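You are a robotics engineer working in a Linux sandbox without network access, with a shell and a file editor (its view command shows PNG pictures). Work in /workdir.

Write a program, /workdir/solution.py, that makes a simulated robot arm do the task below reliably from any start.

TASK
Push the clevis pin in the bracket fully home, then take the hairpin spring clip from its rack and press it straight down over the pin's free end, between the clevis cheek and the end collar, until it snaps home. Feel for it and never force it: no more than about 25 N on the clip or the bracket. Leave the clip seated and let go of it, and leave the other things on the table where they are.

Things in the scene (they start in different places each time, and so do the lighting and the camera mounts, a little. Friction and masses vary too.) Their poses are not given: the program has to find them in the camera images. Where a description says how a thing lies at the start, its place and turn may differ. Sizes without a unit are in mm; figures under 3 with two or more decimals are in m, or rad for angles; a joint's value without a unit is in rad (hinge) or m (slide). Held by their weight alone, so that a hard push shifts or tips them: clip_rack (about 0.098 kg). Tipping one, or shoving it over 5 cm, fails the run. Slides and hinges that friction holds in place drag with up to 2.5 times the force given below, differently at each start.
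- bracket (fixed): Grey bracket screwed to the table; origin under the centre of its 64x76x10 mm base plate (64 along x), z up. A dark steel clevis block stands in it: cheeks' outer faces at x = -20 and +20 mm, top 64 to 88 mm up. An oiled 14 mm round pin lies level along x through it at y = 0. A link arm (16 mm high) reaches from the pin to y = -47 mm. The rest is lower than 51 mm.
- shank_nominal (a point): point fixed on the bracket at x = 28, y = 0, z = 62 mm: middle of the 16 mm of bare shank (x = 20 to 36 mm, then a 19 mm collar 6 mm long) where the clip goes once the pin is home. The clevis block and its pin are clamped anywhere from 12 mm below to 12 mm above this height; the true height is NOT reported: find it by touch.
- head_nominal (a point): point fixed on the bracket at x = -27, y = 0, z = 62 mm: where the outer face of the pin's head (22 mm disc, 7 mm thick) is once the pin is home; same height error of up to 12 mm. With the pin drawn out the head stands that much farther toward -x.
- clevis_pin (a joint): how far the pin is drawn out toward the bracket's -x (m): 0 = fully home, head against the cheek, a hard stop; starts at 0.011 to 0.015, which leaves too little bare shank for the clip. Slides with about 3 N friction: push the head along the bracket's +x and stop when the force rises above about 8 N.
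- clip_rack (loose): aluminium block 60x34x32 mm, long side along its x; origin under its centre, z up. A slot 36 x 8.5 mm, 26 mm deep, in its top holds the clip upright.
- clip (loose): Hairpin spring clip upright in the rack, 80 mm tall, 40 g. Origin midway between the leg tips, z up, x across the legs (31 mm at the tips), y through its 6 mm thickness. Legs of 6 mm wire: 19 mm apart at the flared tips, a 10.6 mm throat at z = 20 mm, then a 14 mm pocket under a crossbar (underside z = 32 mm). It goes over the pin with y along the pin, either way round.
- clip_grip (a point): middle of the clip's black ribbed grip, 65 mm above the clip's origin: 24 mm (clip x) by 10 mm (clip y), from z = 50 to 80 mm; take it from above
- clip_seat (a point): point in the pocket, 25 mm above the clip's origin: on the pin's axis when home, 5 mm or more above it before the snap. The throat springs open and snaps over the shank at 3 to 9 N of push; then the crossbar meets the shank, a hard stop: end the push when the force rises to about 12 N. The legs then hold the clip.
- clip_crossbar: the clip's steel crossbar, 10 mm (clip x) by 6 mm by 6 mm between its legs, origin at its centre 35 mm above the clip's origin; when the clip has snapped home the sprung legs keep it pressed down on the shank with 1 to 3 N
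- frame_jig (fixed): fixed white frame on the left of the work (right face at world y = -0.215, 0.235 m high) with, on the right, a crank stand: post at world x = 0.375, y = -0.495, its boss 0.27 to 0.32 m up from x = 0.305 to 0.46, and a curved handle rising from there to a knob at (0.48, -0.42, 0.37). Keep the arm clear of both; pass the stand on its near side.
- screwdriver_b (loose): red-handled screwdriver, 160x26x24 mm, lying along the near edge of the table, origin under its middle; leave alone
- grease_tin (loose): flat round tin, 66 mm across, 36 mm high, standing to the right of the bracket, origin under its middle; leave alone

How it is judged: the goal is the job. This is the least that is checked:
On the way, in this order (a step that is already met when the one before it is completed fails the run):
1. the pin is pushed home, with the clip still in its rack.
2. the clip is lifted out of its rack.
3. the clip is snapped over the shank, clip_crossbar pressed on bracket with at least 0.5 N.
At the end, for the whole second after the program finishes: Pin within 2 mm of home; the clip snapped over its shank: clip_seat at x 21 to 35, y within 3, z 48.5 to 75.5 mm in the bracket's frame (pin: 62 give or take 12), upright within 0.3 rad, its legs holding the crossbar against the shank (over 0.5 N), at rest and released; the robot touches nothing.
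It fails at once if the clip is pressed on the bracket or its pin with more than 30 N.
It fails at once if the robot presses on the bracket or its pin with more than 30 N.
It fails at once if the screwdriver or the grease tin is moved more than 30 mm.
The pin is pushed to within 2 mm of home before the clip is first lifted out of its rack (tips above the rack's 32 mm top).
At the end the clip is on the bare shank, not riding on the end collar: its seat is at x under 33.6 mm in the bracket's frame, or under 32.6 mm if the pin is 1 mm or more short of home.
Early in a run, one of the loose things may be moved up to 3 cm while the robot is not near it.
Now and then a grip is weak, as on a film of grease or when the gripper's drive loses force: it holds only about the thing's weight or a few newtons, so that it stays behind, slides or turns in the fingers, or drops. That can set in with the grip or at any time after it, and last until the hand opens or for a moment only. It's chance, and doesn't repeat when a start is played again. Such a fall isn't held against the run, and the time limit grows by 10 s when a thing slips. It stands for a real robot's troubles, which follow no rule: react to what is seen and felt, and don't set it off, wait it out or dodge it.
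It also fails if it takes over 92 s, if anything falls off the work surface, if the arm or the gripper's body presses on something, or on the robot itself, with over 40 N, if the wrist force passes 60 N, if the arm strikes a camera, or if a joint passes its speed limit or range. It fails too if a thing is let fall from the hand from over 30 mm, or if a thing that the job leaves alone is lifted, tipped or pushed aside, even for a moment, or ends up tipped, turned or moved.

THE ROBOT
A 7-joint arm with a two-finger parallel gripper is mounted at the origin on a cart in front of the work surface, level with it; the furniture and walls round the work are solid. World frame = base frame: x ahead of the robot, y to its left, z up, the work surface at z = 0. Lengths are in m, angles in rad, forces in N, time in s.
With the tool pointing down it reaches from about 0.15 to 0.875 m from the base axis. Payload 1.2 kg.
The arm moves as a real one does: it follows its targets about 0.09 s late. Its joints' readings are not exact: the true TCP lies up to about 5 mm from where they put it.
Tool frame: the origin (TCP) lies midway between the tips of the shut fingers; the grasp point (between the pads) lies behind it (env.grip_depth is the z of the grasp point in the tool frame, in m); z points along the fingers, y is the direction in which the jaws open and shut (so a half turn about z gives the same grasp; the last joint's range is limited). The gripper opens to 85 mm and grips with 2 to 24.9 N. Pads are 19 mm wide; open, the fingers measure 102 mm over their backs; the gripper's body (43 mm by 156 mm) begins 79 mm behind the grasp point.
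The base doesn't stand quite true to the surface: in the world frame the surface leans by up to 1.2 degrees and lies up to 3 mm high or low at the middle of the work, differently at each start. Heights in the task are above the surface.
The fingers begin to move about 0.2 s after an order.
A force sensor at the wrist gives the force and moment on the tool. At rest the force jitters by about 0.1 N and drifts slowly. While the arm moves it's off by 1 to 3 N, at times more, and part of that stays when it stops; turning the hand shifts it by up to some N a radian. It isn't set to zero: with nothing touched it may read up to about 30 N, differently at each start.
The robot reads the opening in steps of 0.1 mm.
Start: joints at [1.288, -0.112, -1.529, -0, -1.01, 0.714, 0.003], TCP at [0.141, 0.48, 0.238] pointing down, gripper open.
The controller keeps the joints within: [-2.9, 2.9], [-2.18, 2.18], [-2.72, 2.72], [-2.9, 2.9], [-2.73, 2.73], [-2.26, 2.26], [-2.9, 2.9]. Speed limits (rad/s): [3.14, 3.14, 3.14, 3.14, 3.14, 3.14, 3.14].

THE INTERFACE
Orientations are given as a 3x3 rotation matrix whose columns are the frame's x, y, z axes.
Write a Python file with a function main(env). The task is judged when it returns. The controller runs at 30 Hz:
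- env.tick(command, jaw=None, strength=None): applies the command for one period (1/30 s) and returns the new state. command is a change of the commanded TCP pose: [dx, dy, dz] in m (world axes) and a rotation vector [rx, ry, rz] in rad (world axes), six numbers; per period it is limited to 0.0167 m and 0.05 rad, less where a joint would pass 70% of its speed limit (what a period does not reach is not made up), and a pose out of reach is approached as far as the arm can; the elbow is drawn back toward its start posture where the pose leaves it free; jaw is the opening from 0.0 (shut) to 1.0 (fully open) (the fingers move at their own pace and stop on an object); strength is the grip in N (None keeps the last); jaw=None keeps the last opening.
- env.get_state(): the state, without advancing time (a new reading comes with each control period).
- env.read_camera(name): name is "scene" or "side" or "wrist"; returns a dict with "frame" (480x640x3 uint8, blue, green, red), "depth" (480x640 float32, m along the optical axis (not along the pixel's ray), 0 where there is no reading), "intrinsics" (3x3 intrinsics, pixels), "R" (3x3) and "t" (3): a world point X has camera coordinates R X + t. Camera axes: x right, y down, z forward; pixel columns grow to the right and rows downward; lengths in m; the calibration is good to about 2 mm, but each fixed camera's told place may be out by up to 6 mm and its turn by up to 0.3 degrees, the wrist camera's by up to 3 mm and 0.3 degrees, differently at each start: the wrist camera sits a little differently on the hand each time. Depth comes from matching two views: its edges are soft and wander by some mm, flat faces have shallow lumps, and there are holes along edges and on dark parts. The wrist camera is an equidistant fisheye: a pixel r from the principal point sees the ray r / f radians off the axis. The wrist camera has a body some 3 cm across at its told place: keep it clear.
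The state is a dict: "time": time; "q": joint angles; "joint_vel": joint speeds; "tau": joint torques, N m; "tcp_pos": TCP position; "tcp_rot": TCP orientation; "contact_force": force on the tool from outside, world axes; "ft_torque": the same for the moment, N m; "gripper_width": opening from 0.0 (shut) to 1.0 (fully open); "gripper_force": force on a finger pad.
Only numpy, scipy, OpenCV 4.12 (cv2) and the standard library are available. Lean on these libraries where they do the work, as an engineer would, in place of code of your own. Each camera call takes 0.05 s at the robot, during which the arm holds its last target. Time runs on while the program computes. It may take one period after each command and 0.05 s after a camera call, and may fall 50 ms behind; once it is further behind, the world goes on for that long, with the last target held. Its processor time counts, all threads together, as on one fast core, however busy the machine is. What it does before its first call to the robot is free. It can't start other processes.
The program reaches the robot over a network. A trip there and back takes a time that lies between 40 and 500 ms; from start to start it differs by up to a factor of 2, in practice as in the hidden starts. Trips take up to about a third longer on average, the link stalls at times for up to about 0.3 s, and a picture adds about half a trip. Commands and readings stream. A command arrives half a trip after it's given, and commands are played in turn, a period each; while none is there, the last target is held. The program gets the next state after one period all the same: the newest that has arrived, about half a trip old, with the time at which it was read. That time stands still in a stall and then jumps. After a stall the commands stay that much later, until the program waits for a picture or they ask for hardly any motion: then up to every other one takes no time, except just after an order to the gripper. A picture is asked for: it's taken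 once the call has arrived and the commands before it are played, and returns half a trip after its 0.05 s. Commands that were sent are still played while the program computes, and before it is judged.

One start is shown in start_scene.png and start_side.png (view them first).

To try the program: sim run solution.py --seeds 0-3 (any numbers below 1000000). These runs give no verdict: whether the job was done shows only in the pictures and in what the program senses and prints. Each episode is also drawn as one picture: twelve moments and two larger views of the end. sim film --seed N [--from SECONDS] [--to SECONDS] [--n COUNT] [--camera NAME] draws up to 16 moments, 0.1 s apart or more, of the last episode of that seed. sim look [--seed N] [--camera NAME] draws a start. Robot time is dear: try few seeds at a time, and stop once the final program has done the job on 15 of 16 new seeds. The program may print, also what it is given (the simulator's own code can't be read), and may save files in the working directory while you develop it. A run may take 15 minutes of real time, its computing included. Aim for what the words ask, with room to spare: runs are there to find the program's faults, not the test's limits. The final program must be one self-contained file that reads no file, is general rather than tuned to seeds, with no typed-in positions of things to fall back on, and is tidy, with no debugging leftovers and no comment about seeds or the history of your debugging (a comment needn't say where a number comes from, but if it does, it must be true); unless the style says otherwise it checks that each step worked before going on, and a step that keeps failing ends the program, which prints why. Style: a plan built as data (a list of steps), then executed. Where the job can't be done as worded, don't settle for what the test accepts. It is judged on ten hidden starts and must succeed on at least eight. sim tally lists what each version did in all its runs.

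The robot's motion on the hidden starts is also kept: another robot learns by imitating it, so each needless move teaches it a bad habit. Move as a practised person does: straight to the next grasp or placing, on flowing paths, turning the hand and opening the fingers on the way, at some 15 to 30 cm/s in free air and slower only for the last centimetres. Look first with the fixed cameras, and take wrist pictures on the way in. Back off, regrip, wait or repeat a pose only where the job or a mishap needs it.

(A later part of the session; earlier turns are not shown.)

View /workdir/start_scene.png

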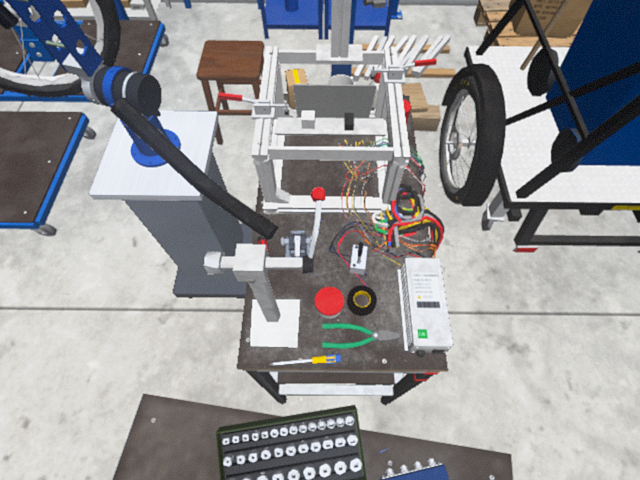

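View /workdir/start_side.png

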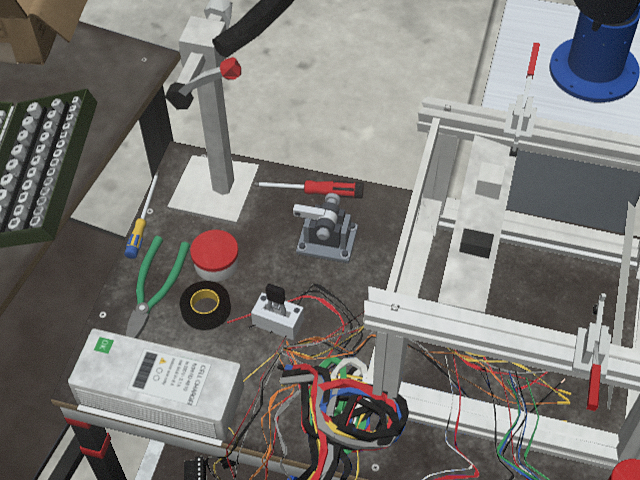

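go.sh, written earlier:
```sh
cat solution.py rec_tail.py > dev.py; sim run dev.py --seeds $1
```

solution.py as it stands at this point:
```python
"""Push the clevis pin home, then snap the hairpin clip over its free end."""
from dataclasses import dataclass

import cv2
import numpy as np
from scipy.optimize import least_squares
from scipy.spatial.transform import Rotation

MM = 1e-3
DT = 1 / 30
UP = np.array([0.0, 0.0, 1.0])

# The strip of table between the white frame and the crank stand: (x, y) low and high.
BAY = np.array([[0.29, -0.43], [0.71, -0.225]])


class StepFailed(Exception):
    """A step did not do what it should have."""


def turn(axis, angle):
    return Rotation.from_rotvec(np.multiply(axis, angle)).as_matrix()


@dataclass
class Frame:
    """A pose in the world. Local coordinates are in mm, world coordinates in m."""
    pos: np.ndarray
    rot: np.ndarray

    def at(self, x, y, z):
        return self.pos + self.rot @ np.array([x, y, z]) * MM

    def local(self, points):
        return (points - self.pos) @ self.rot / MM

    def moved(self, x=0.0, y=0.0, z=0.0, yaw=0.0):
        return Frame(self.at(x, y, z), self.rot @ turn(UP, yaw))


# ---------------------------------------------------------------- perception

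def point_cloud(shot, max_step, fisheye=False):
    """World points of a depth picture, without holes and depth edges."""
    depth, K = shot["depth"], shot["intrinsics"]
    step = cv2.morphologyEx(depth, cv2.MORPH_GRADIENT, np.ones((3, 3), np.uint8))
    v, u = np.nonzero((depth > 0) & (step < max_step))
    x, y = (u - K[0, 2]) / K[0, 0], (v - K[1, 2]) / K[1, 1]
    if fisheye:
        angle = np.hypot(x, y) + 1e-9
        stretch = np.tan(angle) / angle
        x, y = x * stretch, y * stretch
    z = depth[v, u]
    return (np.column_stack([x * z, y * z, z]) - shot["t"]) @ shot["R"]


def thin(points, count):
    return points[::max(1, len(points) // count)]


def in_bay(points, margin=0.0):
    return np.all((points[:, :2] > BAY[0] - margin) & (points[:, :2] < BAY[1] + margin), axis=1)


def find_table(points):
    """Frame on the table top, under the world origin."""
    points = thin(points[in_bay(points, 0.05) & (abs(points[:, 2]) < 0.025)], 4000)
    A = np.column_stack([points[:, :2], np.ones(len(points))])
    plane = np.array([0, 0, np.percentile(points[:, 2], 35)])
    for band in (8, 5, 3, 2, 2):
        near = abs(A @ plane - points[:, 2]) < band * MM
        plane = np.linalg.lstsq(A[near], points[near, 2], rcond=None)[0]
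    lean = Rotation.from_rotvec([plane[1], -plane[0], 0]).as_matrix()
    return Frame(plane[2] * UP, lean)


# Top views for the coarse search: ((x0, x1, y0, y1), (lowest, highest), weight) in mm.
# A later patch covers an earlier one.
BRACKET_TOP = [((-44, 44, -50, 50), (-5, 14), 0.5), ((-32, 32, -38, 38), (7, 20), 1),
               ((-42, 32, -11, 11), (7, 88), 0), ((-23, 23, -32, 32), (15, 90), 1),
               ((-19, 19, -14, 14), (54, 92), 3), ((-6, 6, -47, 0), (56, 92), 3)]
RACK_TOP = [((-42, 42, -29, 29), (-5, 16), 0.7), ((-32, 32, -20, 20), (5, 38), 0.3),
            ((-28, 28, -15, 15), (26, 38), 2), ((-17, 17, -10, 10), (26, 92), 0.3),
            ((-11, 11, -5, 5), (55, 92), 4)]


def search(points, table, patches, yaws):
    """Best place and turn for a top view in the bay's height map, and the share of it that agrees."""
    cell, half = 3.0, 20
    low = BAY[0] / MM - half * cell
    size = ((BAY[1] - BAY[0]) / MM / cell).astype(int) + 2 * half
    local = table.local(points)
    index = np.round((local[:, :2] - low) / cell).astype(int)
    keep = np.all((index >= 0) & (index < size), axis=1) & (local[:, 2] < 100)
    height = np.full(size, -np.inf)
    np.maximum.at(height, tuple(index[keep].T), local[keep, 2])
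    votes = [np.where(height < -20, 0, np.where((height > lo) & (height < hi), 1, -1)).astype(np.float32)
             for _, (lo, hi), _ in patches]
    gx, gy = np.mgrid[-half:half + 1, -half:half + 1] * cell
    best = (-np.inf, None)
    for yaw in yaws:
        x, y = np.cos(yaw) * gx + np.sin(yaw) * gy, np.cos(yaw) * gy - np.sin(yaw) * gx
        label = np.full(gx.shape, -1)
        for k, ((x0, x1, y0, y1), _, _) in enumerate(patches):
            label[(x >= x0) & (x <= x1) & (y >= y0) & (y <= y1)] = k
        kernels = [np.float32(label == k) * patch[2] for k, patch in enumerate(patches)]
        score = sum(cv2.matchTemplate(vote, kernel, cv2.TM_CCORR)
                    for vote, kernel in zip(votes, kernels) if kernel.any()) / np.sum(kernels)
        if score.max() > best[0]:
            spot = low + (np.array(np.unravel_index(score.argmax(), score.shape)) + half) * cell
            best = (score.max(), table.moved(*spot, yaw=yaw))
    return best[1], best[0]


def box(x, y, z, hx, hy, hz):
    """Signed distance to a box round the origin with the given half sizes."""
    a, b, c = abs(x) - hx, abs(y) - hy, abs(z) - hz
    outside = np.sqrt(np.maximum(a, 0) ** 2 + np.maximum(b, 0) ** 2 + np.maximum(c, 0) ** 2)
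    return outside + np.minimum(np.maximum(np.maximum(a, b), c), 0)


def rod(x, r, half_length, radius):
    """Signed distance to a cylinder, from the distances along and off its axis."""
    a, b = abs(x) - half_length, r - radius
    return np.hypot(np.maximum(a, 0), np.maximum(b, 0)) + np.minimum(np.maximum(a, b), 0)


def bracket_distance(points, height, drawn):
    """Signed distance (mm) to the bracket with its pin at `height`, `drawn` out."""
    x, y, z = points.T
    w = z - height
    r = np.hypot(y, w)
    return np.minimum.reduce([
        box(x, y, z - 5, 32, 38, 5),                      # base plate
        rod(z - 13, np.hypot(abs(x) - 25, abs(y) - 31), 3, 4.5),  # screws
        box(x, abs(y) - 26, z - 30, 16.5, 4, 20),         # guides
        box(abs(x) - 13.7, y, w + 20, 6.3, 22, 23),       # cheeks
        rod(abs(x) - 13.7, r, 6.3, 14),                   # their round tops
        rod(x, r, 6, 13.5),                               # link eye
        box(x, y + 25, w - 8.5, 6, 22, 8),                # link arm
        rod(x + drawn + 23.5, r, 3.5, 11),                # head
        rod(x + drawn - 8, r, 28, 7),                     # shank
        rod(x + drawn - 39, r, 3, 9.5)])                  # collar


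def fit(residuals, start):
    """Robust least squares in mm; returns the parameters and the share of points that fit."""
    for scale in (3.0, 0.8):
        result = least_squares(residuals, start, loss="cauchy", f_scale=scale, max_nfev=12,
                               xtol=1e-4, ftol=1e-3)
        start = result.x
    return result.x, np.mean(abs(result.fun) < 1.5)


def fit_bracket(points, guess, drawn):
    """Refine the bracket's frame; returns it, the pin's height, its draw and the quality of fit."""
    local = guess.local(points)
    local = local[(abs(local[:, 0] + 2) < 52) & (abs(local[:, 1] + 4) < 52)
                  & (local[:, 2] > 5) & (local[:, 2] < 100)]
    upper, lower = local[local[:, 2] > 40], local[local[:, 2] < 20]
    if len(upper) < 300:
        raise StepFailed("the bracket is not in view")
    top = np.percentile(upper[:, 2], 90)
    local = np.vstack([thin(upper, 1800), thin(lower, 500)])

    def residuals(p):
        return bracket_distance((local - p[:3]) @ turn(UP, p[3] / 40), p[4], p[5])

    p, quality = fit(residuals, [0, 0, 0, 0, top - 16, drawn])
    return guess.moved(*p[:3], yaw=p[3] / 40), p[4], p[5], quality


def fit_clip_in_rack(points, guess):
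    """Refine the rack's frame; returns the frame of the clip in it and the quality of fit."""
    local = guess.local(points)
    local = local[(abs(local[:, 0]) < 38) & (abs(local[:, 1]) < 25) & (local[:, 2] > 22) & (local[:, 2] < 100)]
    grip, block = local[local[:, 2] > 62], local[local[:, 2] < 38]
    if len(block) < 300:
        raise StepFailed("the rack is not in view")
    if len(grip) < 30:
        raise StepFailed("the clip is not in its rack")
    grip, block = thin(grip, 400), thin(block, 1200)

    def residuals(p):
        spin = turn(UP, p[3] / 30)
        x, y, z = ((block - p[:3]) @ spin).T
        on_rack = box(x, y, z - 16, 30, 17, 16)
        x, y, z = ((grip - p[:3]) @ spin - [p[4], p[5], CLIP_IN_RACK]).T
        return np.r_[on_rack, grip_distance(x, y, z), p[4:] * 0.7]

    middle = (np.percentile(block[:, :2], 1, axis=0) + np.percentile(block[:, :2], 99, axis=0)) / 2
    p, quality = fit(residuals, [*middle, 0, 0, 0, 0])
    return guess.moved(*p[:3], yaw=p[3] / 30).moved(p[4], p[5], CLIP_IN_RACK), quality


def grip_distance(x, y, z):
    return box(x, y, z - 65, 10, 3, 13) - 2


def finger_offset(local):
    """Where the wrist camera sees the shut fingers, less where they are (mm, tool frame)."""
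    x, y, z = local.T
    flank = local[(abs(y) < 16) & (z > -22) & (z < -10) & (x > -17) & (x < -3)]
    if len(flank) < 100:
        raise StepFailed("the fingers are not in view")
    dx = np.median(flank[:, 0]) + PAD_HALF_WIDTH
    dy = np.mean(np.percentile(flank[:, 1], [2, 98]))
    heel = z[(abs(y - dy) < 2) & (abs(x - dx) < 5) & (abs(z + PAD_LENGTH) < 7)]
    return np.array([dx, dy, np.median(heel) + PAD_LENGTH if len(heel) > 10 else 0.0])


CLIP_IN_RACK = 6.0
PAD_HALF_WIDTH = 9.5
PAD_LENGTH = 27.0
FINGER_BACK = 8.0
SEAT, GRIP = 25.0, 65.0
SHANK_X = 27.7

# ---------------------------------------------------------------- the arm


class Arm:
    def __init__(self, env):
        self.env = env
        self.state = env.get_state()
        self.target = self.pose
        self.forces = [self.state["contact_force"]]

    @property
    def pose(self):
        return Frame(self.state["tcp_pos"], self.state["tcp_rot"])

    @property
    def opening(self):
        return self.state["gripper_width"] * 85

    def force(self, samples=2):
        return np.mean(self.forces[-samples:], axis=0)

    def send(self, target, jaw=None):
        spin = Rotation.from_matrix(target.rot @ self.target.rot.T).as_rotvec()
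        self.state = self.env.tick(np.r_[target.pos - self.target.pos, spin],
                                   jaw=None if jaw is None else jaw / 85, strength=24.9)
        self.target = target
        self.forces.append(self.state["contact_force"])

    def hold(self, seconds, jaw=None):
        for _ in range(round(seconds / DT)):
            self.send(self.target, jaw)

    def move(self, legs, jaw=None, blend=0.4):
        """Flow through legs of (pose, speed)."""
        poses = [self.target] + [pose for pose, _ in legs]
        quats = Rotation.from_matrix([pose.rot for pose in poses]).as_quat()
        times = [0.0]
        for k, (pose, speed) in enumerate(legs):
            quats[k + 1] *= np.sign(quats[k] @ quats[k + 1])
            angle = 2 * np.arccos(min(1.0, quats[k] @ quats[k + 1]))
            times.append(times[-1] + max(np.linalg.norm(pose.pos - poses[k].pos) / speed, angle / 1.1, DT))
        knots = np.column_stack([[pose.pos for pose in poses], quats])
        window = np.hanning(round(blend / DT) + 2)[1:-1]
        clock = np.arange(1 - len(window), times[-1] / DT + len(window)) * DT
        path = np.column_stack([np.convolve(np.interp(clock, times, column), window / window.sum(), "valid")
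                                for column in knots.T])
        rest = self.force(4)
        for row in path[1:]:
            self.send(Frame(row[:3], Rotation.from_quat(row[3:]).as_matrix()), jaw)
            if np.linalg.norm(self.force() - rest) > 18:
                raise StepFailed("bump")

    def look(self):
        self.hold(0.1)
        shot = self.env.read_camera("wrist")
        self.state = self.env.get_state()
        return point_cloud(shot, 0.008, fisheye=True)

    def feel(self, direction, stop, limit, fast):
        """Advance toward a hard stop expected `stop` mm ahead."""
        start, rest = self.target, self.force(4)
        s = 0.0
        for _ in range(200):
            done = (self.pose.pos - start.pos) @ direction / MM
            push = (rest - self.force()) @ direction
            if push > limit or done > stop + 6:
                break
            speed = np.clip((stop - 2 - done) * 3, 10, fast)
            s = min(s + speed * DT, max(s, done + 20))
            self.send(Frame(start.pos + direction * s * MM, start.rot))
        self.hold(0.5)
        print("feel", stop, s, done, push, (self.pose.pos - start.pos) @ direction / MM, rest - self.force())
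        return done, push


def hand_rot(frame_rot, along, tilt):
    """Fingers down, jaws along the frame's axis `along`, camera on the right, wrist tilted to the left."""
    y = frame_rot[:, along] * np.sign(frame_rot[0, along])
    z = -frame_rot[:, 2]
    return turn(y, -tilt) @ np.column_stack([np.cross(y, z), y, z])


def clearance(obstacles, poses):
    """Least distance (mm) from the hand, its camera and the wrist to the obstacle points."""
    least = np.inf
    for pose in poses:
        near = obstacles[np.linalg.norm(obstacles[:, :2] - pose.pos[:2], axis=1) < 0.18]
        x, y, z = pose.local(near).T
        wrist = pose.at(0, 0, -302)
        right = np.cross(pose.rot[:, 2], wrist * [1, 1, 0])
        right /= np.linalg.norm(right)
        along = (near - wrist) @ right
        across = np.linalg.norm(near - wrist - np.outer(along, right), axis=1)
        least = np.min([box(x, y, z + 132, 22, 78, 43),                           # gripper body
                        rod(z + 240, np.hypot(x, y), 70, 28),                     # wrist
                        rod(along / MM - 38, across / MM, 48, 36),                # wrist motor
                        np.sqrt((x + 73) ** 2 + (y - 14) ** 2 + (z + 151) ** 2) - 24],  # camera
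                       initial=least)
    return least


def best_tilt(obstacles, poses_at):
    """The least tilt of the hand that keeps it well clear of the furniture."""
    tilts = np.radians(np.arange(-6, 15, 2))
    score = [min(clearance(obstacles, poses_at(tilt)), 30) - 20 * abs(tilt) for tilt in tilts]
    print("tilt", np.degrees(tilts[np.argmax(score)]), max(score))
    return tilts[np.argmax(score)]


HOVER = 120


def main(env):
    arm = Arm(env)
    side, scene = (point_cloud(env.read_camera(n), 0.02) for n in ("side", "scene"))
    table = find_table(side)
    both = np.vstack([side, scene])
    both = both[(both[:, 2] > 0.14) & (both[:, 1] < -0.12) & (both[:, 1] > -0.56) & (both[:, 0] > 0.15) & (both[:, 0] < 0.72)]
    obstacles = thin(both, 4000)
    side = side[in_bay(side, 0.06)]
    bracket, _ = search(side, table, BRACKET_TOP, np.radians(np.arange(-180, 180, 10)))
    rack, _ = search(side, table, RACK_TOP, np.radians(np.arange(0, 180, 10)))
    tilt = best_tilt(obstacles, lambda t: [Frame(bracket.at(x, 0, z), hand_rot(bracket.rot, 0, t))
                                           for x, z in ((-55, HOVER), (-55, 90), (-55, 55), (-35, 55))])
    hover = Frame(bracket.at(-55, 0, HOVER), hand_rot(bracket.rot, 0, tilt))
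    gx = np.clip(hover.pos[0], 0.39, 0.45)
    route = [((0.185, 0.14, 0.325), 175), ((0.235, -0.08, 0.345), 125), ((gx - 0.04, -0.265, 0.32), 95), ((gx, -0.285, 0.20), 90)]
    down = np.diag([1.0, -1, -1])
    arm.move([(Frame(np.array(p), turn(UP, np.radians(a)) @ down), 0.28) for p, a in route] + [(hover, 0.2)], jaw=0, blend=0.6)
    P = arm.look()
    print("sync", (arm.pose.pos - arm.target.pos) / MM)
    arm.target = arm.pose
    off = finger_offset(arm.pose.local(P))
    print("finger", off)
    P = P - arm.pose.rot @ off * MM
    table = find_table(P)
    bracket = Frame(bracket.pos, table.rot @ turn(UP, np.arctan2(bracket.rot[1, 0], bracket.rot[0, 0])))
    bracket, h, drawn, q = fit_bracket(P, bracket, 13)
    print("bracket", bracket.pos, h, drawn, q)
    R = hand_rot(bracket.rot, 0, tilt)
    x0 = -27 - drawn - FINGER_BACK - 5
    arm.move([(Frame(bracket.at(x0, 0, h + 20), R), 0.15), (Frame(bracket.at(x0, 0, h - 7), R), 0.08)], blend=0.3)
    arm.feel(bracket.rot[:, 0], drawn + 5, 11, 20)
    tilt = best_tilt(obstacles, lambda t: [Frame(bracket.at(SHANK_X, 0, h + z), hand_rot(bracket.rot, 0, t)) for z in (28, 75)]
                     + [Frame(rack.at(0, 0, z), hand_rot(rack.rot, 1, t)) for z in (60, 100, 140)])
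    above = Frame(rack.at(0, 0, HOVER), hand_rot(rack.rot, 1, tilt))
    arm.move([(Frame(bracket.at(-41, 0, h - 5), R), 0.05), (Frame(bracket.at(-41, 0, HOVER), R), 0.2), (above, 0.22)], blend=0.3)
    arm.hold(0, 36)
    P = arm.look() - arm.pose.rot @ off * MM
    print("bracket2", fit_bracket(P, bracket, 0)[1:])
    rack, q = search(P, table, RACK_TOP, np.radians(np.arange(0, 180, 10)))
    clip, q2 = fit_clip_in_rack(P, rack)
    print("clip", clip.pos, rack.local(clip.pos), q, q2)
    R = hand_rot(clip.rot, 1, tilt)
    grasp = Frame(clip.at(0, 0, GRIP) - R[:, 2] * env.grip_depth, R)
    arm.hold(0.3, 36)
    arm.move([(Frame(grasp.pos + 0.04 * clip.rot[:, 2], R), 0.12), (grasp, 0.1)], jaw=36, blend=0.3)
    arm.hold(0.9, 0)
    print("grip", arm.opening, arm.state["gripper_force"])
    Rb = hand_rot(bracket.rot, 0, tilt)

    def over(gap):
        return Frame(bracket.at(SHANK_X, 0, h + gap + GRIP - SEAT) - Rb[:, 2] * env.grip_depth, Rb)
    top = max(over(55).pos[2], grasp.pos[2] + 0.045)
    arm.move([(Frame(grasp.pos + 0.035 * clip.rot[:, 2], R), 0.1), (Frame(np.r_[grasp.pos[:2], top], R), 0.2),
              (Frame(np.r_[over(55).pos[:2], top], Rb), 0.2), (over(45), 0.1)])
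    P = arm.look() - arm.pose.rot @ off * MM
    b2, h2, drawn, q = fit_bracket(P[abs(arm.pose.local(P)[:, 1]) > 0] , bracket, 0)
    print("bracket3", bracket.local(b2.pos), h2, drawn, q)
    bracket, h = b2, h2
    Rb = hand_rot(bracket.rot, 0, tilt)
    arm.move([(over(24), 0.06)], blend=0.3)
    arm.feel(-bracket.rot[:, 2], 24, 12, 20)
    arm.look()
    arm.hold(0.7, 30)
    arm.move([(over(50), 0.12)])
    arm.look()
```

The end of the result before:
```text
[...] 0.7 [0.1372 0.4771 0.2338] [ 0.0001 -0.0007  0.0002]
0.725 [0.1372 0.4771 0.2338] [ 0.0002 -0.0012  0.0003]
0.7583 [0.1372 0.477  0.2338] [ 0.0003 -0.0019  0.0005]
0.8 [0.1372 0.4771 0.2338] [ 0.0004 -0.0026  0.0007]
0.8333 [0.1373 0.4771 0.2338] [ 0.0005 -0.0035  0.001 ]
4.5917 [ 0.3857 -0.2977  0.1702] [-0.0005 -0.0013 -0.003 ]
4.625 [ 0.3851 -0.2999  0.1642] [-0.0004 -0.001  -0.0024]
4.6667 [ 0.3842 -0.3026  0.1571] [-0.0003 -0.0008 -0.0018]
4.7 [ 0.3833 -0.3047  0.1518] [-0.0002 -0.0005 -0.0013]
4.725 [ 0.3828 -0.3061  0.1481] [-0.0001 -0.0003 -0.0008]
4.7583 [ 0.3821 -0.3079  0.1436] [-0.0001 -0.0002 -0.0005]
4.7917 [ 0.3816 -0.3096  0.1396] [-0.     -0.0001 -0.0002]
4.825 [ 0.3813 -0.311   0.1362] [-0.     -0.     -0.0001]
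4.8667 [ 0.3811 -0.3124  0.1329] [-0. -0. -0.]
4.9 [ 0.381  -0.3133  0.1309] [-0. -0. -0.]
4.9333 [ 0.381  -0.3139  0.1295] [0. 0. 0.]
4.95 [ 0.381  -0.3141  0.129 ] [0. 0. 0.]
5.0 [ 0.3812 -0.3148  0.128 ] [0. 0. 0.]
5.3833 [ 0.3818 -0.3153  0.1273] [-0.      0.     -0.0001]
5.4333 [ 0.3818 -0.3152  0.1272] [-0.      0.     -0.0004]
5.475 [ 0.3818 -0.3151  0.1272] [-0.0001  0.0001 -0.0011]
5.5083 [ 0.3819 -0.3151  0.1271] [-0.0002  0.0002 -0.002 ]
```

```bash
cd /workdir; cp solution.py v1.py; cat > solution.py <<'E'
"""Push the clevis pin home, then snap the hairpin clip over its free end.

The fixed cameras give the rough places of the bracket and the rack and show the furniture to
keep clear of. Wrist depth pictures, fitted to models of the parts, give the exact places, and
both pushes end on force. The job itself is the list PLAN at the end of the file.

World coordinates are in m; coordinates in a part's or the tool's own frame are in mm.
"""
from collections import Counter, namedtuple
from dataclasses import dataclass

import cv2
import numpy as np
from scipy.optimize import least_squares
from scipy.spatial.transform import Rotation

MM = 1e-3
DT = 1 / 30
X, Y, UP = np.eye(3)
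DOWN = np.diag([1.0, -1.0, -1.0])

# The workplace. BAY is the strip of table between the white frame and the crank stand.
BAY = np.array([[0.29, -0.43], [0.71, -0.225]])
START = np.array([0.141, 0.48, 0.238])
# The way into the bay, as (TCP, hand yaw in degrees): close to the base past the crank that
# overhangs the frame's left side, over the frame's clamp, then down beside its right face.
WAY_IN = [((0.185, 0.14, 0.325), 175), ((0.235, -0.08, 0.345), 125),
          ((0.36, -0.265, 0.32), 95), ((0.39, -0.285, 0.21), 90)]

# The parts (mm).
HEAD_X, SHANK_X = -27.0, 27.7      # bracket frame: face of the head when home; place of the clip
SEAT_Z, GRIP_Z = 25.0, 65.0        # clip frame
CLIP_IN_RACK = 6.0                 # height of the clip's origin in the rack
LEG = np.array([(12.5, 3), (8.3, 20), (10, 30), (8, 40), (7.2, 50)])   # centre line (x, z) of a leg

# The hand (mm, N).
JAW_FULL, JAW_OPEN, JAW_EASED = 85.0, 32.0, 17.0
STRENGTH = 24.9
PAD_HALF_WIDTH, PAD_LENGTH, FINGER_THICKNESS = 9.0, 27.0, 8.0
HOVER = 120.0                      # TCP height that clears everything in the bay
BUMP = 18.0                        # change of force that stops a free move


class StepFailed(Exception):
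    """A step did not do what it should have; `resume` overrides where the plan goes on."""

    def __init__(self, reason, resume=None):
        super().__init__(reason)
        self.resume = resume


def turn(axis, angle):
    return Rotation.from_rotvec(axis * angle).as_matrix()


@dataclass
class Frame:
    pos: np.ndarray
    rot: np.ndarray

    def at(self, x, y, z):
        return self.pos + self.rot @ np.array([x, y, z]) * MM

    def local(self, points):
        return (points - self.pos) @ self.rot / MM

    def moved(self, x=0.0, y=0.0, z=0.0, yaw=0.0):
        return Frame(self.at(x, y, z), self.rot @ turn(UP, yaw))

    def shifted(self, direction, mm):
        return Frame(self.pos + direction * mm * MM, self.rot)

    def inverse(self):
        return Frame(-self.pos @ self.rot, self.rot.T)

    def __matmul__(self, other):
        return Frame(self.pos + self.rot @ other.pos, self.rot @ other.rot)

    @property
    def yaw(self):
        return np.arctan2(self.rot[1, 0], self.rot[0, 0])


# ------------------------------------------------------------------------------------ shapes

def box(x, y, z, hx, hy, hz):
    """Signed distance to a box round the origin with the given half sizes."""
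    a, b, c = abs(x) - hx, abs(y) - hy, abs(z) - hz
    outside = np.sqrt(np.maximum(a, 0) ** 2 + np.maximum(b, 0) ** 2 + np.maximum(c, 0) ** 2)
    return outside + np.minimum(np.maximum(np.maximum(a, b), c), 0)


def rod(along, across, half_length, radius):
    """Signed distance to a cylinder, from the distances along and off its axis."""
    a, b = abs(along) - half_length, across - radius
    return np.hypot(np.maximum(a, 0), np.maximum(b, 0)) + np.minimum(np.maximum(a, b), 0)


def bracket_distance(points, height, drawn):
    """Signed distance to the bracket with its pin at `height` and `drawn` out."""
    x, y, z = points.T
    w = z - height
    r = np.hypot(y, w)
    return np.minimum.reduce([
        box(x, y, z - 5, 32, 38, 5),                               # base plate
        rod(z - 13, np.hypot(abs(x) - 25, abs(y) - 31), 3, 4.5),   # screws
        box(x, abs(y) - 26, z - 30, 16.5, 4, 20),                  # guides
        box(abs(x) - 13.7, y, w + 20, 6.3, 22, 23),                # cheeks
        rod(abs(x) - 13.7, r, 6.3, 14),                            # their round tops
        rod(x, r, 6, 13.5),                                        # link eye
        box(x, y + 25, w - 8.5, 6, 22, 8),                         # link arm
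        rod(x + drawn + 23.5, r, 3.5, 11),                         # head
        rod(x + drawn - 8, r, 28, 7),                              # shank
        rod(x + drawn - 39, r, 3, 9.5)])                           # collar


def clip_distance(points):
    """Signed distance to the clip's grip and legs."""
    x, y, z = points.T
    legs = np.hypot(abs(x) - np.interp(z, LEG[:, 1], LEG[:, 0]), y)
    legs = np.hypot(legs, z - np.clip(z, LEG[0, 1], LEG[-1, 1])) - 3
    return np.minimum(box(x, y, z - GRIP_Z, 10, 3, 13) - 2, legs)


def clearance(obstacles, poses):
    """Least distance (mm) from the hand, its camera and the wrist to the obstacle points."""
    least = np.inf
    for pose in poses:
        near = obstacles[np.linalg.norm(obstacles[:, :2] - pose.pos[:2], axis=1) < 0.18]
        x, y, z = pose.local(near).T
        wrist = pose.at(0, 0, -302)
        right = np.cross(pose.rot[:, 2], wrist * [1, 1, 0])
        right /= np.linalg.norm(right)
        along = (near - wrist) @ right
        across = np.linalg.norm(near - wrist - np.outer(along, right), axis=1)
        least = np.min([box(x, y, z + 132, 22, 78, 43),                                 # gripper body
                        rod(z + 240, np.hypot(x, y), 70, 28),                           # wrist
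                        rod(along / MM - 38, across / MM, 48, 36),                      # wrist motor
                        np.sqrt((x + 73) ** 2 + (y - 14) ** 2 + (z + 151) ** 2) - 24],  # camera
                       initial=least)
    return least


# -------------------------------------------------------------------------------- perception

def point_cloud(shot, max_step, fisheye=False):
    """World points of a depth picture, without its holes and depth edges."""
    depth, K = shot["depth"], shot["intrinsics"]
    step = cv2.morphologyEx(depth, cv2.MORPH_GRADIENT, np.ones((3, 3), np.uint8))
    v, u = np.nonzero((depth > 0) & (step < max_step))
    x, y = (u - K[0, 2]) / K[0, 0], (v - K[1, 2]) / K[1, 1]
    if fisheye:
        angle = np.hypot(x, y) + 1e-9
        stretch = np.tan(angle) / angle
        x, y = x * stretch, y * stretch
    z = depth[v, u]
    return (np.column_stack([x * z, y * z, z]) - shot["t"]) @ shot["R"]


def thin(points, count):
    return points[::max(1, len(points) // count)]


def within(points, low, high):
    """The points whose leading coordinates lie between `low` and `high`."""
    part = points[:, :len(low)]
    return points[np.all((part > low) & (part < high), axis=1)]


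def find_table(points):
    """Frame in the plane of the table top, at the world origin."""
    points = thin(within(points, [*BAY[0] - 0.05, -0.025], [*BAY[1], 0.025]), 4000)
    if len(points) < 500:
        raise StepFailed("the table is not in view")
    A = np.column_stack([points[:, :2], np.ones(len(points))])
    plane = np.array([0, 0, np.percentile(points[:, 2], 35)])
    for band in (8, 5, 3, 2, 2):
        near = abs(A @ plane - points[:, 2]) < band * MM
        plane = np.linalg.lstsq(A[near], points[near, 2], rcond=None)[0]
    return Frame(plane[2] * UP, turn(X, plane[1]) @ turn(Y, -plane[0]))


# Top views for the coarse search, as patches ((x0, x1, y0, y1), (lowest, highest), weight).
# A later patch covers an earlier one.
TopView = namedtuple("TopView", "name symmetry patches")
BRACKET = TopView("bracket", 360, [
    ((-44, 44, -50, 50), (-5, 14), 0.5), ((-32, 32, -38, 38), (7, 20), 1),
    ((-42, 32, -11, 11), (7, 88), 0), ((-23, 23, -32, 32), (15, 90), 1),
    ((-19, 19, -14, 14), (54, 92), 3), ((-6, 6, -47, 0), (56, 92), 3)])
RACK = TopView("rack", 180, [
    ((-42, 42, -29, 29), (-5, 16), 0.7), ((-32, 32, -20, 20), (5, 38), 0.3),
    ((-28, 28, -15, 15), (26, 38), 2), ((-17, 17, -10, 10), (26, 92), 0.3),
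    ((-11, 11, -5, 5), (55, 92), 4)])


def search(points, table, view):
    """Frame at which a top view best agrees with the height map of the bay."""
    cell, half = 3.0, 20
    low = BAY[0] / MM - half * cell
    size = ((BAY[1] - BAY[0]) / MM / cell).astype(int) + 2 * half
    local = within(table.local(points), [*low, -20], [*low + (size - 1) * cell, 100])
    height = np.full(size, -np.inf)
    np.maximum.at(height, tuple(np.round((local[:, :2] - low) / cell).astype(int).T), local[:, 2])
    votes = [np.float32(np.isfinite(height) * np.where((height > lo) & (height < hi), 1, -1))
             for _, (lo, hi), _ in view.patches]
    gx, gy = np.mgrid[-half:half + 1, -half:half + 1] * cell
    best, found = 0.25, None
    for yaw in np.radians(np.arange(0, view.symmetry, 10)):
        x, y = np.cos(yaw) * gx + np.sin(yaw) * gy, np.cos(yaw) * gy - np.sin(yaw) * gx
        label = np.full(gx.shape, -1)
        for k, ((x0, x1, y0, y1), _, _) in enumerate(view.patches):
            label[(x >= x0) & (x <= x1) & (y >= y0) & (y <= y1)] = k
        kernels = [np.float32(label == k) * patch[2] for k, patch in enumerate(view.patches)]
        score = sum(cv2.matchTemplate(vote, kernel, cv2.TM_CCORR)
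                    for vote, kernel in zip(votes, kernels)) / np.sum(kernels)
        if score.max() > best:
            spot = low + (np.array(np.unravel_index(score.argmax(), score.shape)) + half) * cell
            best, found = score.max(), table.moved(*spot, yaw=yaw)
    if found is None:
        raise StepFailed(f"the {view.name} is not to be seen")
    return found


def fit(name, residuals, start):
    """Robust least squares on distances in mm; most of the points must end up on the model."""
    for scale in (3.0, 0.8):
        result = least_squares(residuals, start, loss="cauchy", f_scale=scale,
                               max_nfev=20, xtol=1e-4, ftol=1e-3)
        start = result.x
    if np.mean(abs(result.fun) < 1.5) < 0.6:
        raise StepFailed(f"what is seen does not fit the {name}")
    return result.x


def fit_bracket(points, guess, drawn):
    """The bracket's frame, the height of its pin and how far the pin is drawn out."""
    local = guess.local(points)
    upper = within(local, [-54, -56, 40], [50, 48, 100])
    plate = within(local, [-38, -44, 6], [38, 44, 20])
    if len(upper) < 300:
        raise StepFailed("the bracket is not in view")
    local = np.vstack([thin(upper, 1800), thin(plate, 500)])

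    def residuals(p):
        return bracket_distance((local - p[:3]) @ turn(UP, p[3] / 40), p[4], p[5])

    p = fit("bracket", residuals, [0, 0, 0, 0, np.percentile(upper[:, 2], 90) - 16, drawn])
    return guess.moved(*p[:3], yaw=p[3] / 40), p[4], p[5]


def fit_rack(points, guess):
    """The rack's frame, from its top face."""
    top = thin(within(guess.local(points), [-38, -25, 24], [38, 25, 38]), 1200)
    if len(top) < 300:
        raise StepFailed("the rack is not in view")

    def residuals(p):
        x, y, z = ((top - p[:3]) @ turn(UP, p[3] / 30)).T
        return box(x, y, z - 16, 29.5, 16.5, 16)

    p = fit("rack", residuals, [*np.percentile(top[:, :2], [1, 99], axis=0).mean(axis=0), 0, 0])
    return guess.moved(*p[:3], yaw=p[3] / 30)


def fit_clip(points, guess, width, lowest):
    """The clip's frame, from the points within `width` of its plane and above `lowest` on it."""
    local = thin(within(guess.local(points), [-32, -width, lowest], [32, width, 105]), 700)
    if len(local) < 60:
        raise StepFailed("the clip is not where it should be")
    pivot = GRIP_Z * UP

    def residuals(p):
        return np.r_[clip_distance((local - pivot - p[:3]) @ turn(Y, p[3] / 40) + pivot), 0.1 * p]

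    p = fit("clip", residuals, [0, 0, np.percentile(local[:, 2], 97) - 80.5, 0])
    spin = turn(Y, p[3] / 40)
    return guess @ Frame((pivot + p[:3] - spin @ pivot) * MM, spin)


def finger_offset(local):
    """Where the wrist camera sees the shut fingers, less where they are in the tool frame."""
    flank = within(local, [-17, -16, -22], [-3, 16, -10])
    if len(flank) < 100:
        raise StepFailed("the shut fingers are not in view")
    x = np.median(flank[:, 0]) + PAD_HALF_WIDTH
    y = np.percentile(flank[:, 1], [2, 98]).mean()
    heel = within(local, [x - 5, y - 2, -PAD_LENGTH - 7], [x + 5, y + 2, -PAD_LENGTH + 7])
    return np.array([x, y, np.median(heel[:, 2]) + PAD_LENGTH if len(heel) > 10 else 0.0])


# ----------------------------------------------------------------------------------- the arm

Leg = namedtuple("Leg", "pose speed jaw", defaults=[None])


class Arm:
    """Streams poses to the controller and keeps track of the commanded one."""

    def __init__(self, env):
        self.env = env
        self.state = env.get_state()
        self.target = Frame(START, turn(UP, self.pose.yaw) @ DOWN)
        self.forces = [self.state["contact_force"]]

    @property
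    def pose(self):
        return Frame(self.state["tcp_pos"], self.state["tcp_rot"])

    @property
    def opening(self):
        return self.state["gripper_width"] * JAW_FULL

    def force(self, samples=2):
        return np.mean(self.forces[-samples:], axis=0)

    def send(self, target, jaw=None):
        spin = Rotation.from_matrix(target.rot @ self.target.rot.T).as_rotvec()
        self.state = self.env.tick(np.r_[target.pos - self.target.pos, spin],
                                   jaw=None if jaw is None else jaw / JAW_FULL, strength=STRENGTH)
        self.target = target
        self.forces.append(self.state["contact_force"])

    def hold(self, seconds, jaw=None, until=lambda: False):
        for _ in range(round(seconds / DT)):
            self.send(self.target, jaw)
            if until():
                break

    def path(self, legs, blend):
        """(pose, jaw) for each period: straight legs, smoothed over `blend` seconds."""
        poses = [self.target] + [leg.pose for leg in legs]
        quats = Rotation.from_matrix([pose.rot for pose in poses]).as_quat()
        times = [0.0]
        for k, leg in enumerate(legs):
            quats[k + 1] *= np.copysign(1, quats[k] @ quats[k + 1])
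            angle = 2 * np.arccos(min(1.0, quats[k] @ quats[k + 1]))
            length = np.linalg.norm(leg.pose.pos - poses[k].pos)
            times.append(times[-1] + max(length / leg.speed, angle / 1.1, DT))
        window = np.hanning(round(blend / DT) + 2)[1:-1]
        clock = np.arange(2 - len(window), times[-1] / DT + len(window)) * DT
        rows = np.column_stack([np.convolve(np.interp(clock, times, column), window / window.sum(), "valid")
                                for column in np.column_stack([[pose.pos for pose in poses], quats]).T])
        for k, row in enumerate(rows):
            leg = legs[np.searchsorted(times[1:-1], k * DT)]
            yield Frame(row[:3], Rotation.from_quat(row[3:]).as_matrix()), leg.jaw

    def move(self, legs, blend=0.35, carrying=False):
        """Flow through the legs in free air; give way at a bump."""
        rest = self.force(4)
        for pose, jaw in self.path(legs, blend):
            self.send(pose, jaw)
            if np.linalg.norm(self.force() - rest) > BUMP:
                self.relax(self.pose)
                raise StepFailed("the hand bumped into something")
            if carrying and self.opening < 5:
                raise StepFailed("the clip slipped out of the fingers", resume=find_clip)

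    def relax(self, pose):
        """Take the commanded pose back to `pose`, to unload a contact."""
        for step, _ in self.path([Leg(pose, 0.12)], 0.1):
            self.send(step)

    def push(self, direction, distance, speed, stop_force, jam_force):
        """Push toward a hard stop expected `distance` mm ahead, slowing as it nears, then unload.

        Ends on `stop_force` near the stop and on `jam_force` before it. Returns how far past the
        expected place the hand got and whether it was stopped by force.
        """
        start, rest = self.target, self.force(5)
        sent, stopped = 0.0, False
        for _ in range(round(8 / DT)):
            past = (self.pose.pos - start.pos) @ direction / MM - distance
            load = rest - self.force()
            stopped = (load @ direction > (stop_force if past > -2 else jam_force)
                       or np.linalg.norm(load) > jam_force + 2)
            if stopped or past > 4:
                break
            sent = min(sent + np.clip(-3 * (past + 3), *speed) * DT, distance + past + 24)
            self.send(start.shifted(direction, sent))
        self.relax(start.shifted(direction, distance + past + 0.5))
        return past, stopped

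    def grip(self):
        """Shut the fingers; true if they hold something of the clip's thickness firmly."""
        self.hold(1.3, jaw=0, until=lambda: self.state["gripper_force"] > 0.8 * STRENGTH)
        return 8 < self.opening < 13 and self.state["gripper_force"] > 0.5 * STRENGTH

    def let_go(self, opening):
        self.hold(1.3, jaw=opening, until=lambda: self.opening > min(opening - 2, 20))

    def look(self, settle=0.15):
        """Wrist point cloud, taken with the hand at rest."""
        self.hold(settle)
        shot = self.env.read_camera("wrist")
        self.state = self.env.get_state()
        return point_cloud(shot, 0.008, fisheye=True)


# ----------------------------------------------------------------------------------- the job

TILTS = np.radians(np.arange(-6, 17, 2))


def hand_rot(part, axis, tilt):
    """Fingers down, jaws along an axis of the part, camera on the right, wrist leaning left.

    The pads stay flat on the clip at any tilt, so the tilt is free to keep the wrist clear.
    """
    y = part.rot @ axis
    y = y * np.copysign(1, y[0])
    z = -part.rot[:, 2]
    return turn(y, -tilt) @ np.column_stack([np.cross(y, z), y, z])


class Job:
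    """What is known so far, and the hand poses that follow from it."""

    def __init__(self, env):
        self.env, self.arm = env, Arm(env)
        self.table = self.obstacles = self.bracket = self.rack = self.clip = None
        self.pin_height = self.drawn = None
        self.push_tilt = self.pick_tilt = self.place_tilt = 0.0
        self.camera_offset = np.zeros(3)
        self.held = None               # the clip's frame in the tool frame

    def look(self):
        points = self.arm.look()
        return points - self.arm.pose.rot @ self.camera_offset * MM

    def at_bracket(self, x, z, tilt):
        return Frame(self.bracket.at(x, 0, z), hand_rot(self.bracket, X, tilt))

    def at_rack(self, z, tilt):
        return Frame(self.rack.at(0, 0, z), hand_rot(self.rack, Y, tilt))

    def grasp(self, clip, rot):
        return Frame(clip.at(0, 0, GRIP_Z) - rot[:, 2] * self.env.grip_depth, rot)

    def rise(self):
        """Leg straight up to where the hand is free to move sideways."""
        here = self.arm.target
        return Leg(here.shifted(UP, max(0.0, HOVER - self.table.local(here.pos)[2])), 0.2)

    def over_shank(self, gap):
        """Hand pose that holds the clip's seat `gap` mm short of the pin's axis, aimed at it."""
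        rot = hand_rot(self.bracket, X, self.place_tilt)
        lean = np.arcsin(self.bracket.rot[:, 1] @ rot @ self.held.rot[:, 2])
        rot = turn(self.bracket.rot[:, 0], lean - np.clip(lean, -0.11, 0.11)) @ rot
        axis = self.bracket.at(SHANK_X, 0, self.pin_height)
        return Frame(axis - rot @ self.held.at(0, 0, SEAT_Z - gap), rot)

    def seat_error(self):
        """The clip's seat, from where it should be, in the bracket's frame."""
        return self.bracket.local(self.clip.at(0, 0, SEAT_Z)) - [SHANK_X, 0, self.pin_height]

    def see_clip(self, points, width, lowest):
        """Update the clip's frame from a view in which it stands at the bracket."""
        points = within(points, self.clip.pos - 0.12, self.clip.pos + 0.12)
        free = bracket_distance(self.bracket.local(points), self.pin_height, 0) > 3
        self.clip = fit_clip(points[free], self.clip, width, lowest)

    def see_held_clip(self, points):
        self.clip = self.arm.pose @ self.held
        self.see_clip(points, width=3.5, lowest=-20)
        self.held = self.arm.pose.inverse() @ self.clip

    def room(self, poses_at):
        """Merit of each tilt of the hand: clearance up to what is enough, less a cost for tilting."""
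        return np.array([min(clearance(self.obstacles, poses_at(tilt)), 28) - 20 * abs(tilt) for tilt in TILTS])

    def choose_carry_tilts(self):
        """Tilts at the rack and at the shank: equal, so the clip stays upright, unless space is short."""
        pick = self.room(lambda t: [self.at_rack(z, t) for z in (60, 90, 120, 150)])
        place = self.room(lambda t: [self.at_bracket(SHANK_X, self.pin_height + z, t) for z in (28, 55, 80)])
        apart = abs(TILTS[:, None] - TILTS)
        merit = np.minimum(pick[:, None], place)
        merit = np.where(apart > 0, np.minimum(merit, 20), merit) + 0.05 * (pick[:, None] + place) - 70 * apart
        i, j = np.unravel_index(np.where(apart < 0.11, merit, -np.inf).argmax(), merit.shape)
        self.pick_tilt, self.place_tilt = TILTS[i], TILTS[j]


def survey(job):
    side, scene = (point_cloud(job.env.read_camera(name), 0.02) for name in ("side", "scene"))
    job.table = find_table(side)
    job.obstacles = thin(within(np.vstack([side, scene]), [0.15, -0.56, 0.14], [0.72, -0.12, 0.6]), 4000)
    job.bracket = search(side, job.table, BRACKET)
    job.rack = search(side, job.table, RACK)
    room = job.room(lambda t: [job.at_bracket(x, z, t) for x, z in ((-55, HOVER), (-55, 90), (-55, 55), (-35, 55))])
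    job.push_tilt = TILTS[room.argmax()]


def enter_bay(job):
    hover = job.at_bracket(-55, HOVER, job.push_tilt)
    way = [Frame(np.array(pos), turn(UP, np.radians(yaw)) @ DOWN) for pos, yaw in WAY_IN]
    ahead = np.clip((hover.pos[0] - way[-1].pos[0]) / MM, 0, 60)
    way[-2:] = [way[-2].shifted(X, ahead / 2), way[-1].shifted(X, ahead)]
    job.arm.move([Leg(pose, 0.28, 0) for pose in way] + [Leg(hover, 0.2)], blend=0.6)


def find_pin(job):
    arm = job.arm
    hover = job.at_bracket(-55, HOVER, job.push_tilt)
    if np.linalg.norm(hover.pos - arm.target.pos) > 0.01:
        arm.move([job.rise(), Leg(hover, 0.2, 0)])
    arm.hold(1.5, jaw=0, until=lambda: arm.opening < 1.5)
    points = arm.look(settle=0.25)
    job.camera_offset = finger_offset(arm.pose.local(points))
    points -= arm.pose.rot @ job.camera_offset * MM
    job.table = find_table(points)
    guess = job.table.moved(*job.table.local(job.bracket.pos)[:2], yaw=job.bracket.yaw)
    job.bracket, job.pin_height, job.drawn = fit_bracket(points, guess, drawn=13)


def push_pin(job):
    arm, along, gap = job.arm, job.bracket.rot[:, 0], 5
    behind = job.at_bracket(HEAD_X - job.drawn - FINGER_THICKNESS - gap, job.pin_height - 6, job.push_tilt)
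    arm.move([Leg(behind.shifted(UP, 25), 0.16), Leg(behind, 0.09)], blend=0.3)
    past, stopped = arm.push(along, gap + job.drawn, speed=(14, 25), stop_force=10, jam_force=15)
    if not stopped or past < -2.5:
        arm.relax(arm.target.shifted(along, -6))
        raise StepFailed("the pin did not reach its stop")


def find_clip(job):
    arm = job.arm
    job.choose_carry_tilts()
    legs = [job.rise()]
    if job.held is None and job.table.local(arm.target.pos)[2] < job.pin_height:   # still at the pin's head
        back = job.bracket.rot[:, 0]
        legs = [Leg(arm.target.shifted(back, -7), 0.05), Leg(legs[0].pose.shifted(back, -7), 0.2)]
    arm.move(legs + [Leg(job.at_rack(HOVER, job.pick_tilt), 0.22, JAW_OPEN)])
    points = job.look()
    job.rack = fit_rack(points, search(points, job.table, RACK))
    job.clip = fit_clip(points, job.rack.moved(z=CLIP_IN_RACK), width=12, lowest=30)
    print("DBG clip in rack", job.rack.local(job.clip.at(0, 0, GRIP_Z)), job.rack.pos, np.degrees([job.rack.yaw, job.push_tilt, job.pick_tilt, job.place_tilt]))


def grip_clip(job):
    arm = job.arm
    job.choose_carry_tilts()
    grasp = job.grasp(job.clip, hand_rot(job.rack, Y, job.pick_tilt))
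    arm.move([Leg(grasp.shifted(UP, 38), 0.14, JAW_OPEN), Leg(grasp, 0.1)], blend=0.3)
    if not arm.grip():
        arm.let_go(JAW_OPEN)
        raise StepFailed("the fingers have no firm hold of the clip")
    job.held = grasp.inverse() @ job.clip


def carry_clip(job):
    arm = job.arm
    out = arm.target.shifted(job.rack.rot[:, 2], 36)
    high = job.over_shank(54)
    above_rack = Frame(np.r_[0.85 * out.pos[:2] + 0.15 * high.pos[:2], high.pos[2]], out.rot)
    arm.move([Leg(out, 0.12), Leg(above_rack, 0.22), Leg(high, 0.22), Leg(job.over_shank(44), 0.1)], carrying=True)


def aim_clip(job):
    points = job.look()
    if job.arm.opening < 5:
        raise StepFailed("the clip slipped out of the fingers", resume=find_clip)
    x, y, z = (job.arm.pose @ job.held).local(points).T
    beside_clip = box(x, y, z - 40, 20, 5, 50) > 0
    b0 = job.bracket
    job.bracket, job.pin_height, job.drawn = fit_bracket(points[beside_clip], job.bracket, drawn=0)
    h0 = job.held
    job.see_held_clip(points)
    print("DBG aim", b0.local(job.bracket.pos), job.bracket.pos, np.degrees(job.bracket.yaw), job.pin_height, job.drawn, "held", h0.local(job.held.at(0, 0, SEAT_Z)), job.camera_offset)
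    if job.drawn > 3:
        raise StepFailed("the pin is not home")


def press_clip(job):
    arm = job.arm
    gap = min(25, (arm.target.pos - job.over_shank(0).pos) @ UP / MM)
    start = job.over_shank(gap)
    arm.move([Leg(start, 0.07)], blend=0.3, carrying=True)
    past, stopped = arm.push(-(start @ job.held).rot[:, 2], gap, speed=(8, 22), stop_force=10, jam_force=15)
    job.clip = arm.pose @ job.held
    print("DBG press", past, stopped)
    if stopped and abs(past) < 2:
        return
    if stopped and past < -2:
        arm.move([Leg(job.over_shank(44), 0.08)], carrying=True)
        raise StepFailed(f"the clip jammed {-past:.0f} mm short of home")
    job.see_held_clip(job.look())
    if job.seat_error()[2] > 2.5:
        raise StepFailed("the clip slid in the fingers instead of snapping", resume=regrip_clip)


def regrip_clip(job):
    """Take a fresh hold of a clip that stands on the shank but has not snapped."""
    arm = job.arm
    grasp = job.grasp(job.clip, arm.target.rot)
    if arm.opening < JAW_EASED:
        arm.let_go(JAW_EASED)
    arm.move([Leg(grasp, 0.08)], blend=0.25)
    if not arm.grip():
        raise StepFailed("the fingers have no firm hold of the clip")
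    job.held = grasp.inverse() @ job.clip
    job.see_held_clip(job.look())


def release_clip(job):
    job.arm.let_go(JAW_OPEN)
    job.arm.move([Leg(job.arm.target.shifted(job.clip.rot[:, 2], 48), 0.14)])


def check_clip(job):
    job.see_clip(job.look(), width=10, lowest=15)
    x, y, z = job.seat_error()
    print("DBG final", x, y, z, np.degrees(np.arccos(job.clip.rot[:, 2] @ job.bracket.rot[:, 2])))
    if z > 3.5:
        raise StepFailed("the clip has not snapped home", resume=regrip_clip)
    if abs(x) > 6 or abs(y) > 4 or job.clip.rot[:, 2] @ job.bracket.rot[:, 2] < np.cos(0.28):
        raise StepFailed("the clip does not sit straight on the bare shank")


# Each step with the step that follows it and the one to resume at if it fails (None: the end).
Step = namedtuple("Step", "action then retry")
PLAN = [
    Step(survey, then=enter_bay, retry=survey),
    Step(enter_bay, then=find_pin, retry=None),
    Step(find_pin, then=push_pin, retry=find_pin),
    Step(push_pin, then=find_clip, retry=find_pin),
    Step(find_clip, then=grip_clip, retry=find_clip),
    Step(grip_clip, then=carry_clip, retry=find_clip),
    Step(carry_clip, then=aim_clip, retry=None),
    Step(aim_clip, then=press_clip, retry=aim_clip),
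    Step(press_clip, then=release_clip, retry=aim_clip),
    Step(release_clip, then=check_clip, retry=None),
    Step(check_clip, then=None, retry=check_clip),
    Step(regrip_clip, then=press_clip, retry=regrip_clip),
]
MAX_FAILURES = 4


def main(env):
    job, failures = Job(env), Counter()
    steps = {step.action: step for step in PLAN}
    action = PLAN[0].action
    while action:
        try:
            action(job)
            action = steps[action].then
        except StepFailed as failure:
            print(f"{action.__name__} failed at {job.arm.state['time']:.1f} s: {failure}")
            failures[action] += 1
            action = failures[action] < MAX_FAILURES and (failure.resume or steps[action].retry)
            if not action:
                print(f"Giving up: {failure}.")
                return
    print("The pin is home and the clip is seated.")
E
sh go.sh 0,2,3,4 2>&1 || true
```

```text
seed 0: ran (19.7 s, 0.33 s of it while the program computed)
  peaks (forces smoothed over 0.04 s; joint_speed as a share of its limit): {'wrist_N': 13.38, 'joint_speed': 0.42}
  printed:
    id 8483
    DBG clip in rack [-0.165   0.7885 70.3636] [ 0.5852 -0.2872 -0.    ] [105.5709  12.       0.       0.    ]
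    DBG aim [-0.5098  0.7853  0.5723] [ 0.4029 -0.3512  0.    ] -14.928118632224134 70.34810042618913 0.3851752158090451 held [ 0.9434 -0.7139 24.7293] [ 1.4946  0.2204 -2.4632]
    DBG press 0.6173011500390757 True
    DBG final -0.9971251776204788 -1.1533450728188488 -0.2583219685480742 0.5980893165881562
    The pin is home and the clip is seated.
seed 2: ran (19.02 s, 0.33 s of it while the program computed)
  peaks (forces smoothed over 0.04 s; joint_speed as a share of its limit): {'wrist_N': 13.43, 'joint_speed': 0.42}
  printed:
    id 631
    DBG clip in rack [ 0.3668 -0.0798 70.8021] [ 0.5723 -0.3004 -0.0043] [102.8621   4.       8.       8.    ]
    DBG aim [-1.6859 -0.617   0.6348] [ 0.4632 -0.336  -0.0047] -8.440324293518312 71.26231171151802 -1.3640501228021589 held [-0.1669  1.3651 25.5167] [ 2.7948  0.8975 -0.7367]
    DBG press -0.3627515082653794 True
    DBG final 0.36952790021853943 -1.1352345652986344 0.02280139987053076 1.7340247405590057
    The pin is home and the clip is seated.
seed 3: ran (19.06 s, 0.32 s of it while the program computed)
  peaks (forces smoothed over 0.04 s; joint_speed as a share of its limit): {'wrist_N': 13.61, 'joint_speed': 0.42}
  printed:
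    id 7777
    DBG clip in rack [-0.5706  0.6537 70.5827] [ 0.4812 -0.3508 -0.0063] [90.7089  6.     12.     12.    ]
    DBG aim [-1.5185 -0.8004  0.3691] [ 0.5835 -0.3107 -0.004 ] 3.1176567126098647 69.21447879548462 1.2156574695804412 held [ 0.0528  1.2109 24.9562] [ 0.2801  0.735  -2.0541]
    DBG press 0.21108923118116962 True
    DBG final 1.1325541017073917 -1.5397488903886647 -0.09676999025926136 3.264711694239362
    The pin is home and the clip is seated.
seed 4: ran (20.36 s, 0.39 s of it while the program computed)
  peaks (forces smoothed over 0.04 s; joint_speed as a share of its limit): {'wrist_N': 14.02, 'joint_speed': 0.42}
  printed:
    id 19203
    DBG clip in rack [ 0.496   0.2455 70.5607] [ 0.611  -0.3472 -0.0035] [93.7626  6.      8.      8.    ]
    DBG aim [-1.3997 -0.9344  0.3998] [ 0.493  -0.3389 -0.0015] -20.032459924087487 64.3054872490777 0.7925454009316334 held [ 1.0124 -1.057  18.776 ] [-0.9275  1.2426  0.3771]
    DBG press -0.5441066065239681 True
    DBG final -1.0359434999275656 -0.5723775253937327 -0.15696919657123942 1.2043291560477958
    The pin is home and the clip is seated.
seed 0 drawn, picture: /workdir/pics/film_25_0.png
seed 2 drawn, picture: /workdir/pics/film_25_2.png
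seed 3 drawn, picture: /workdir/pics/film_25_3.png
seed 4 drawn, picture: /workdir/pics/film_25_4.png
4 run
```

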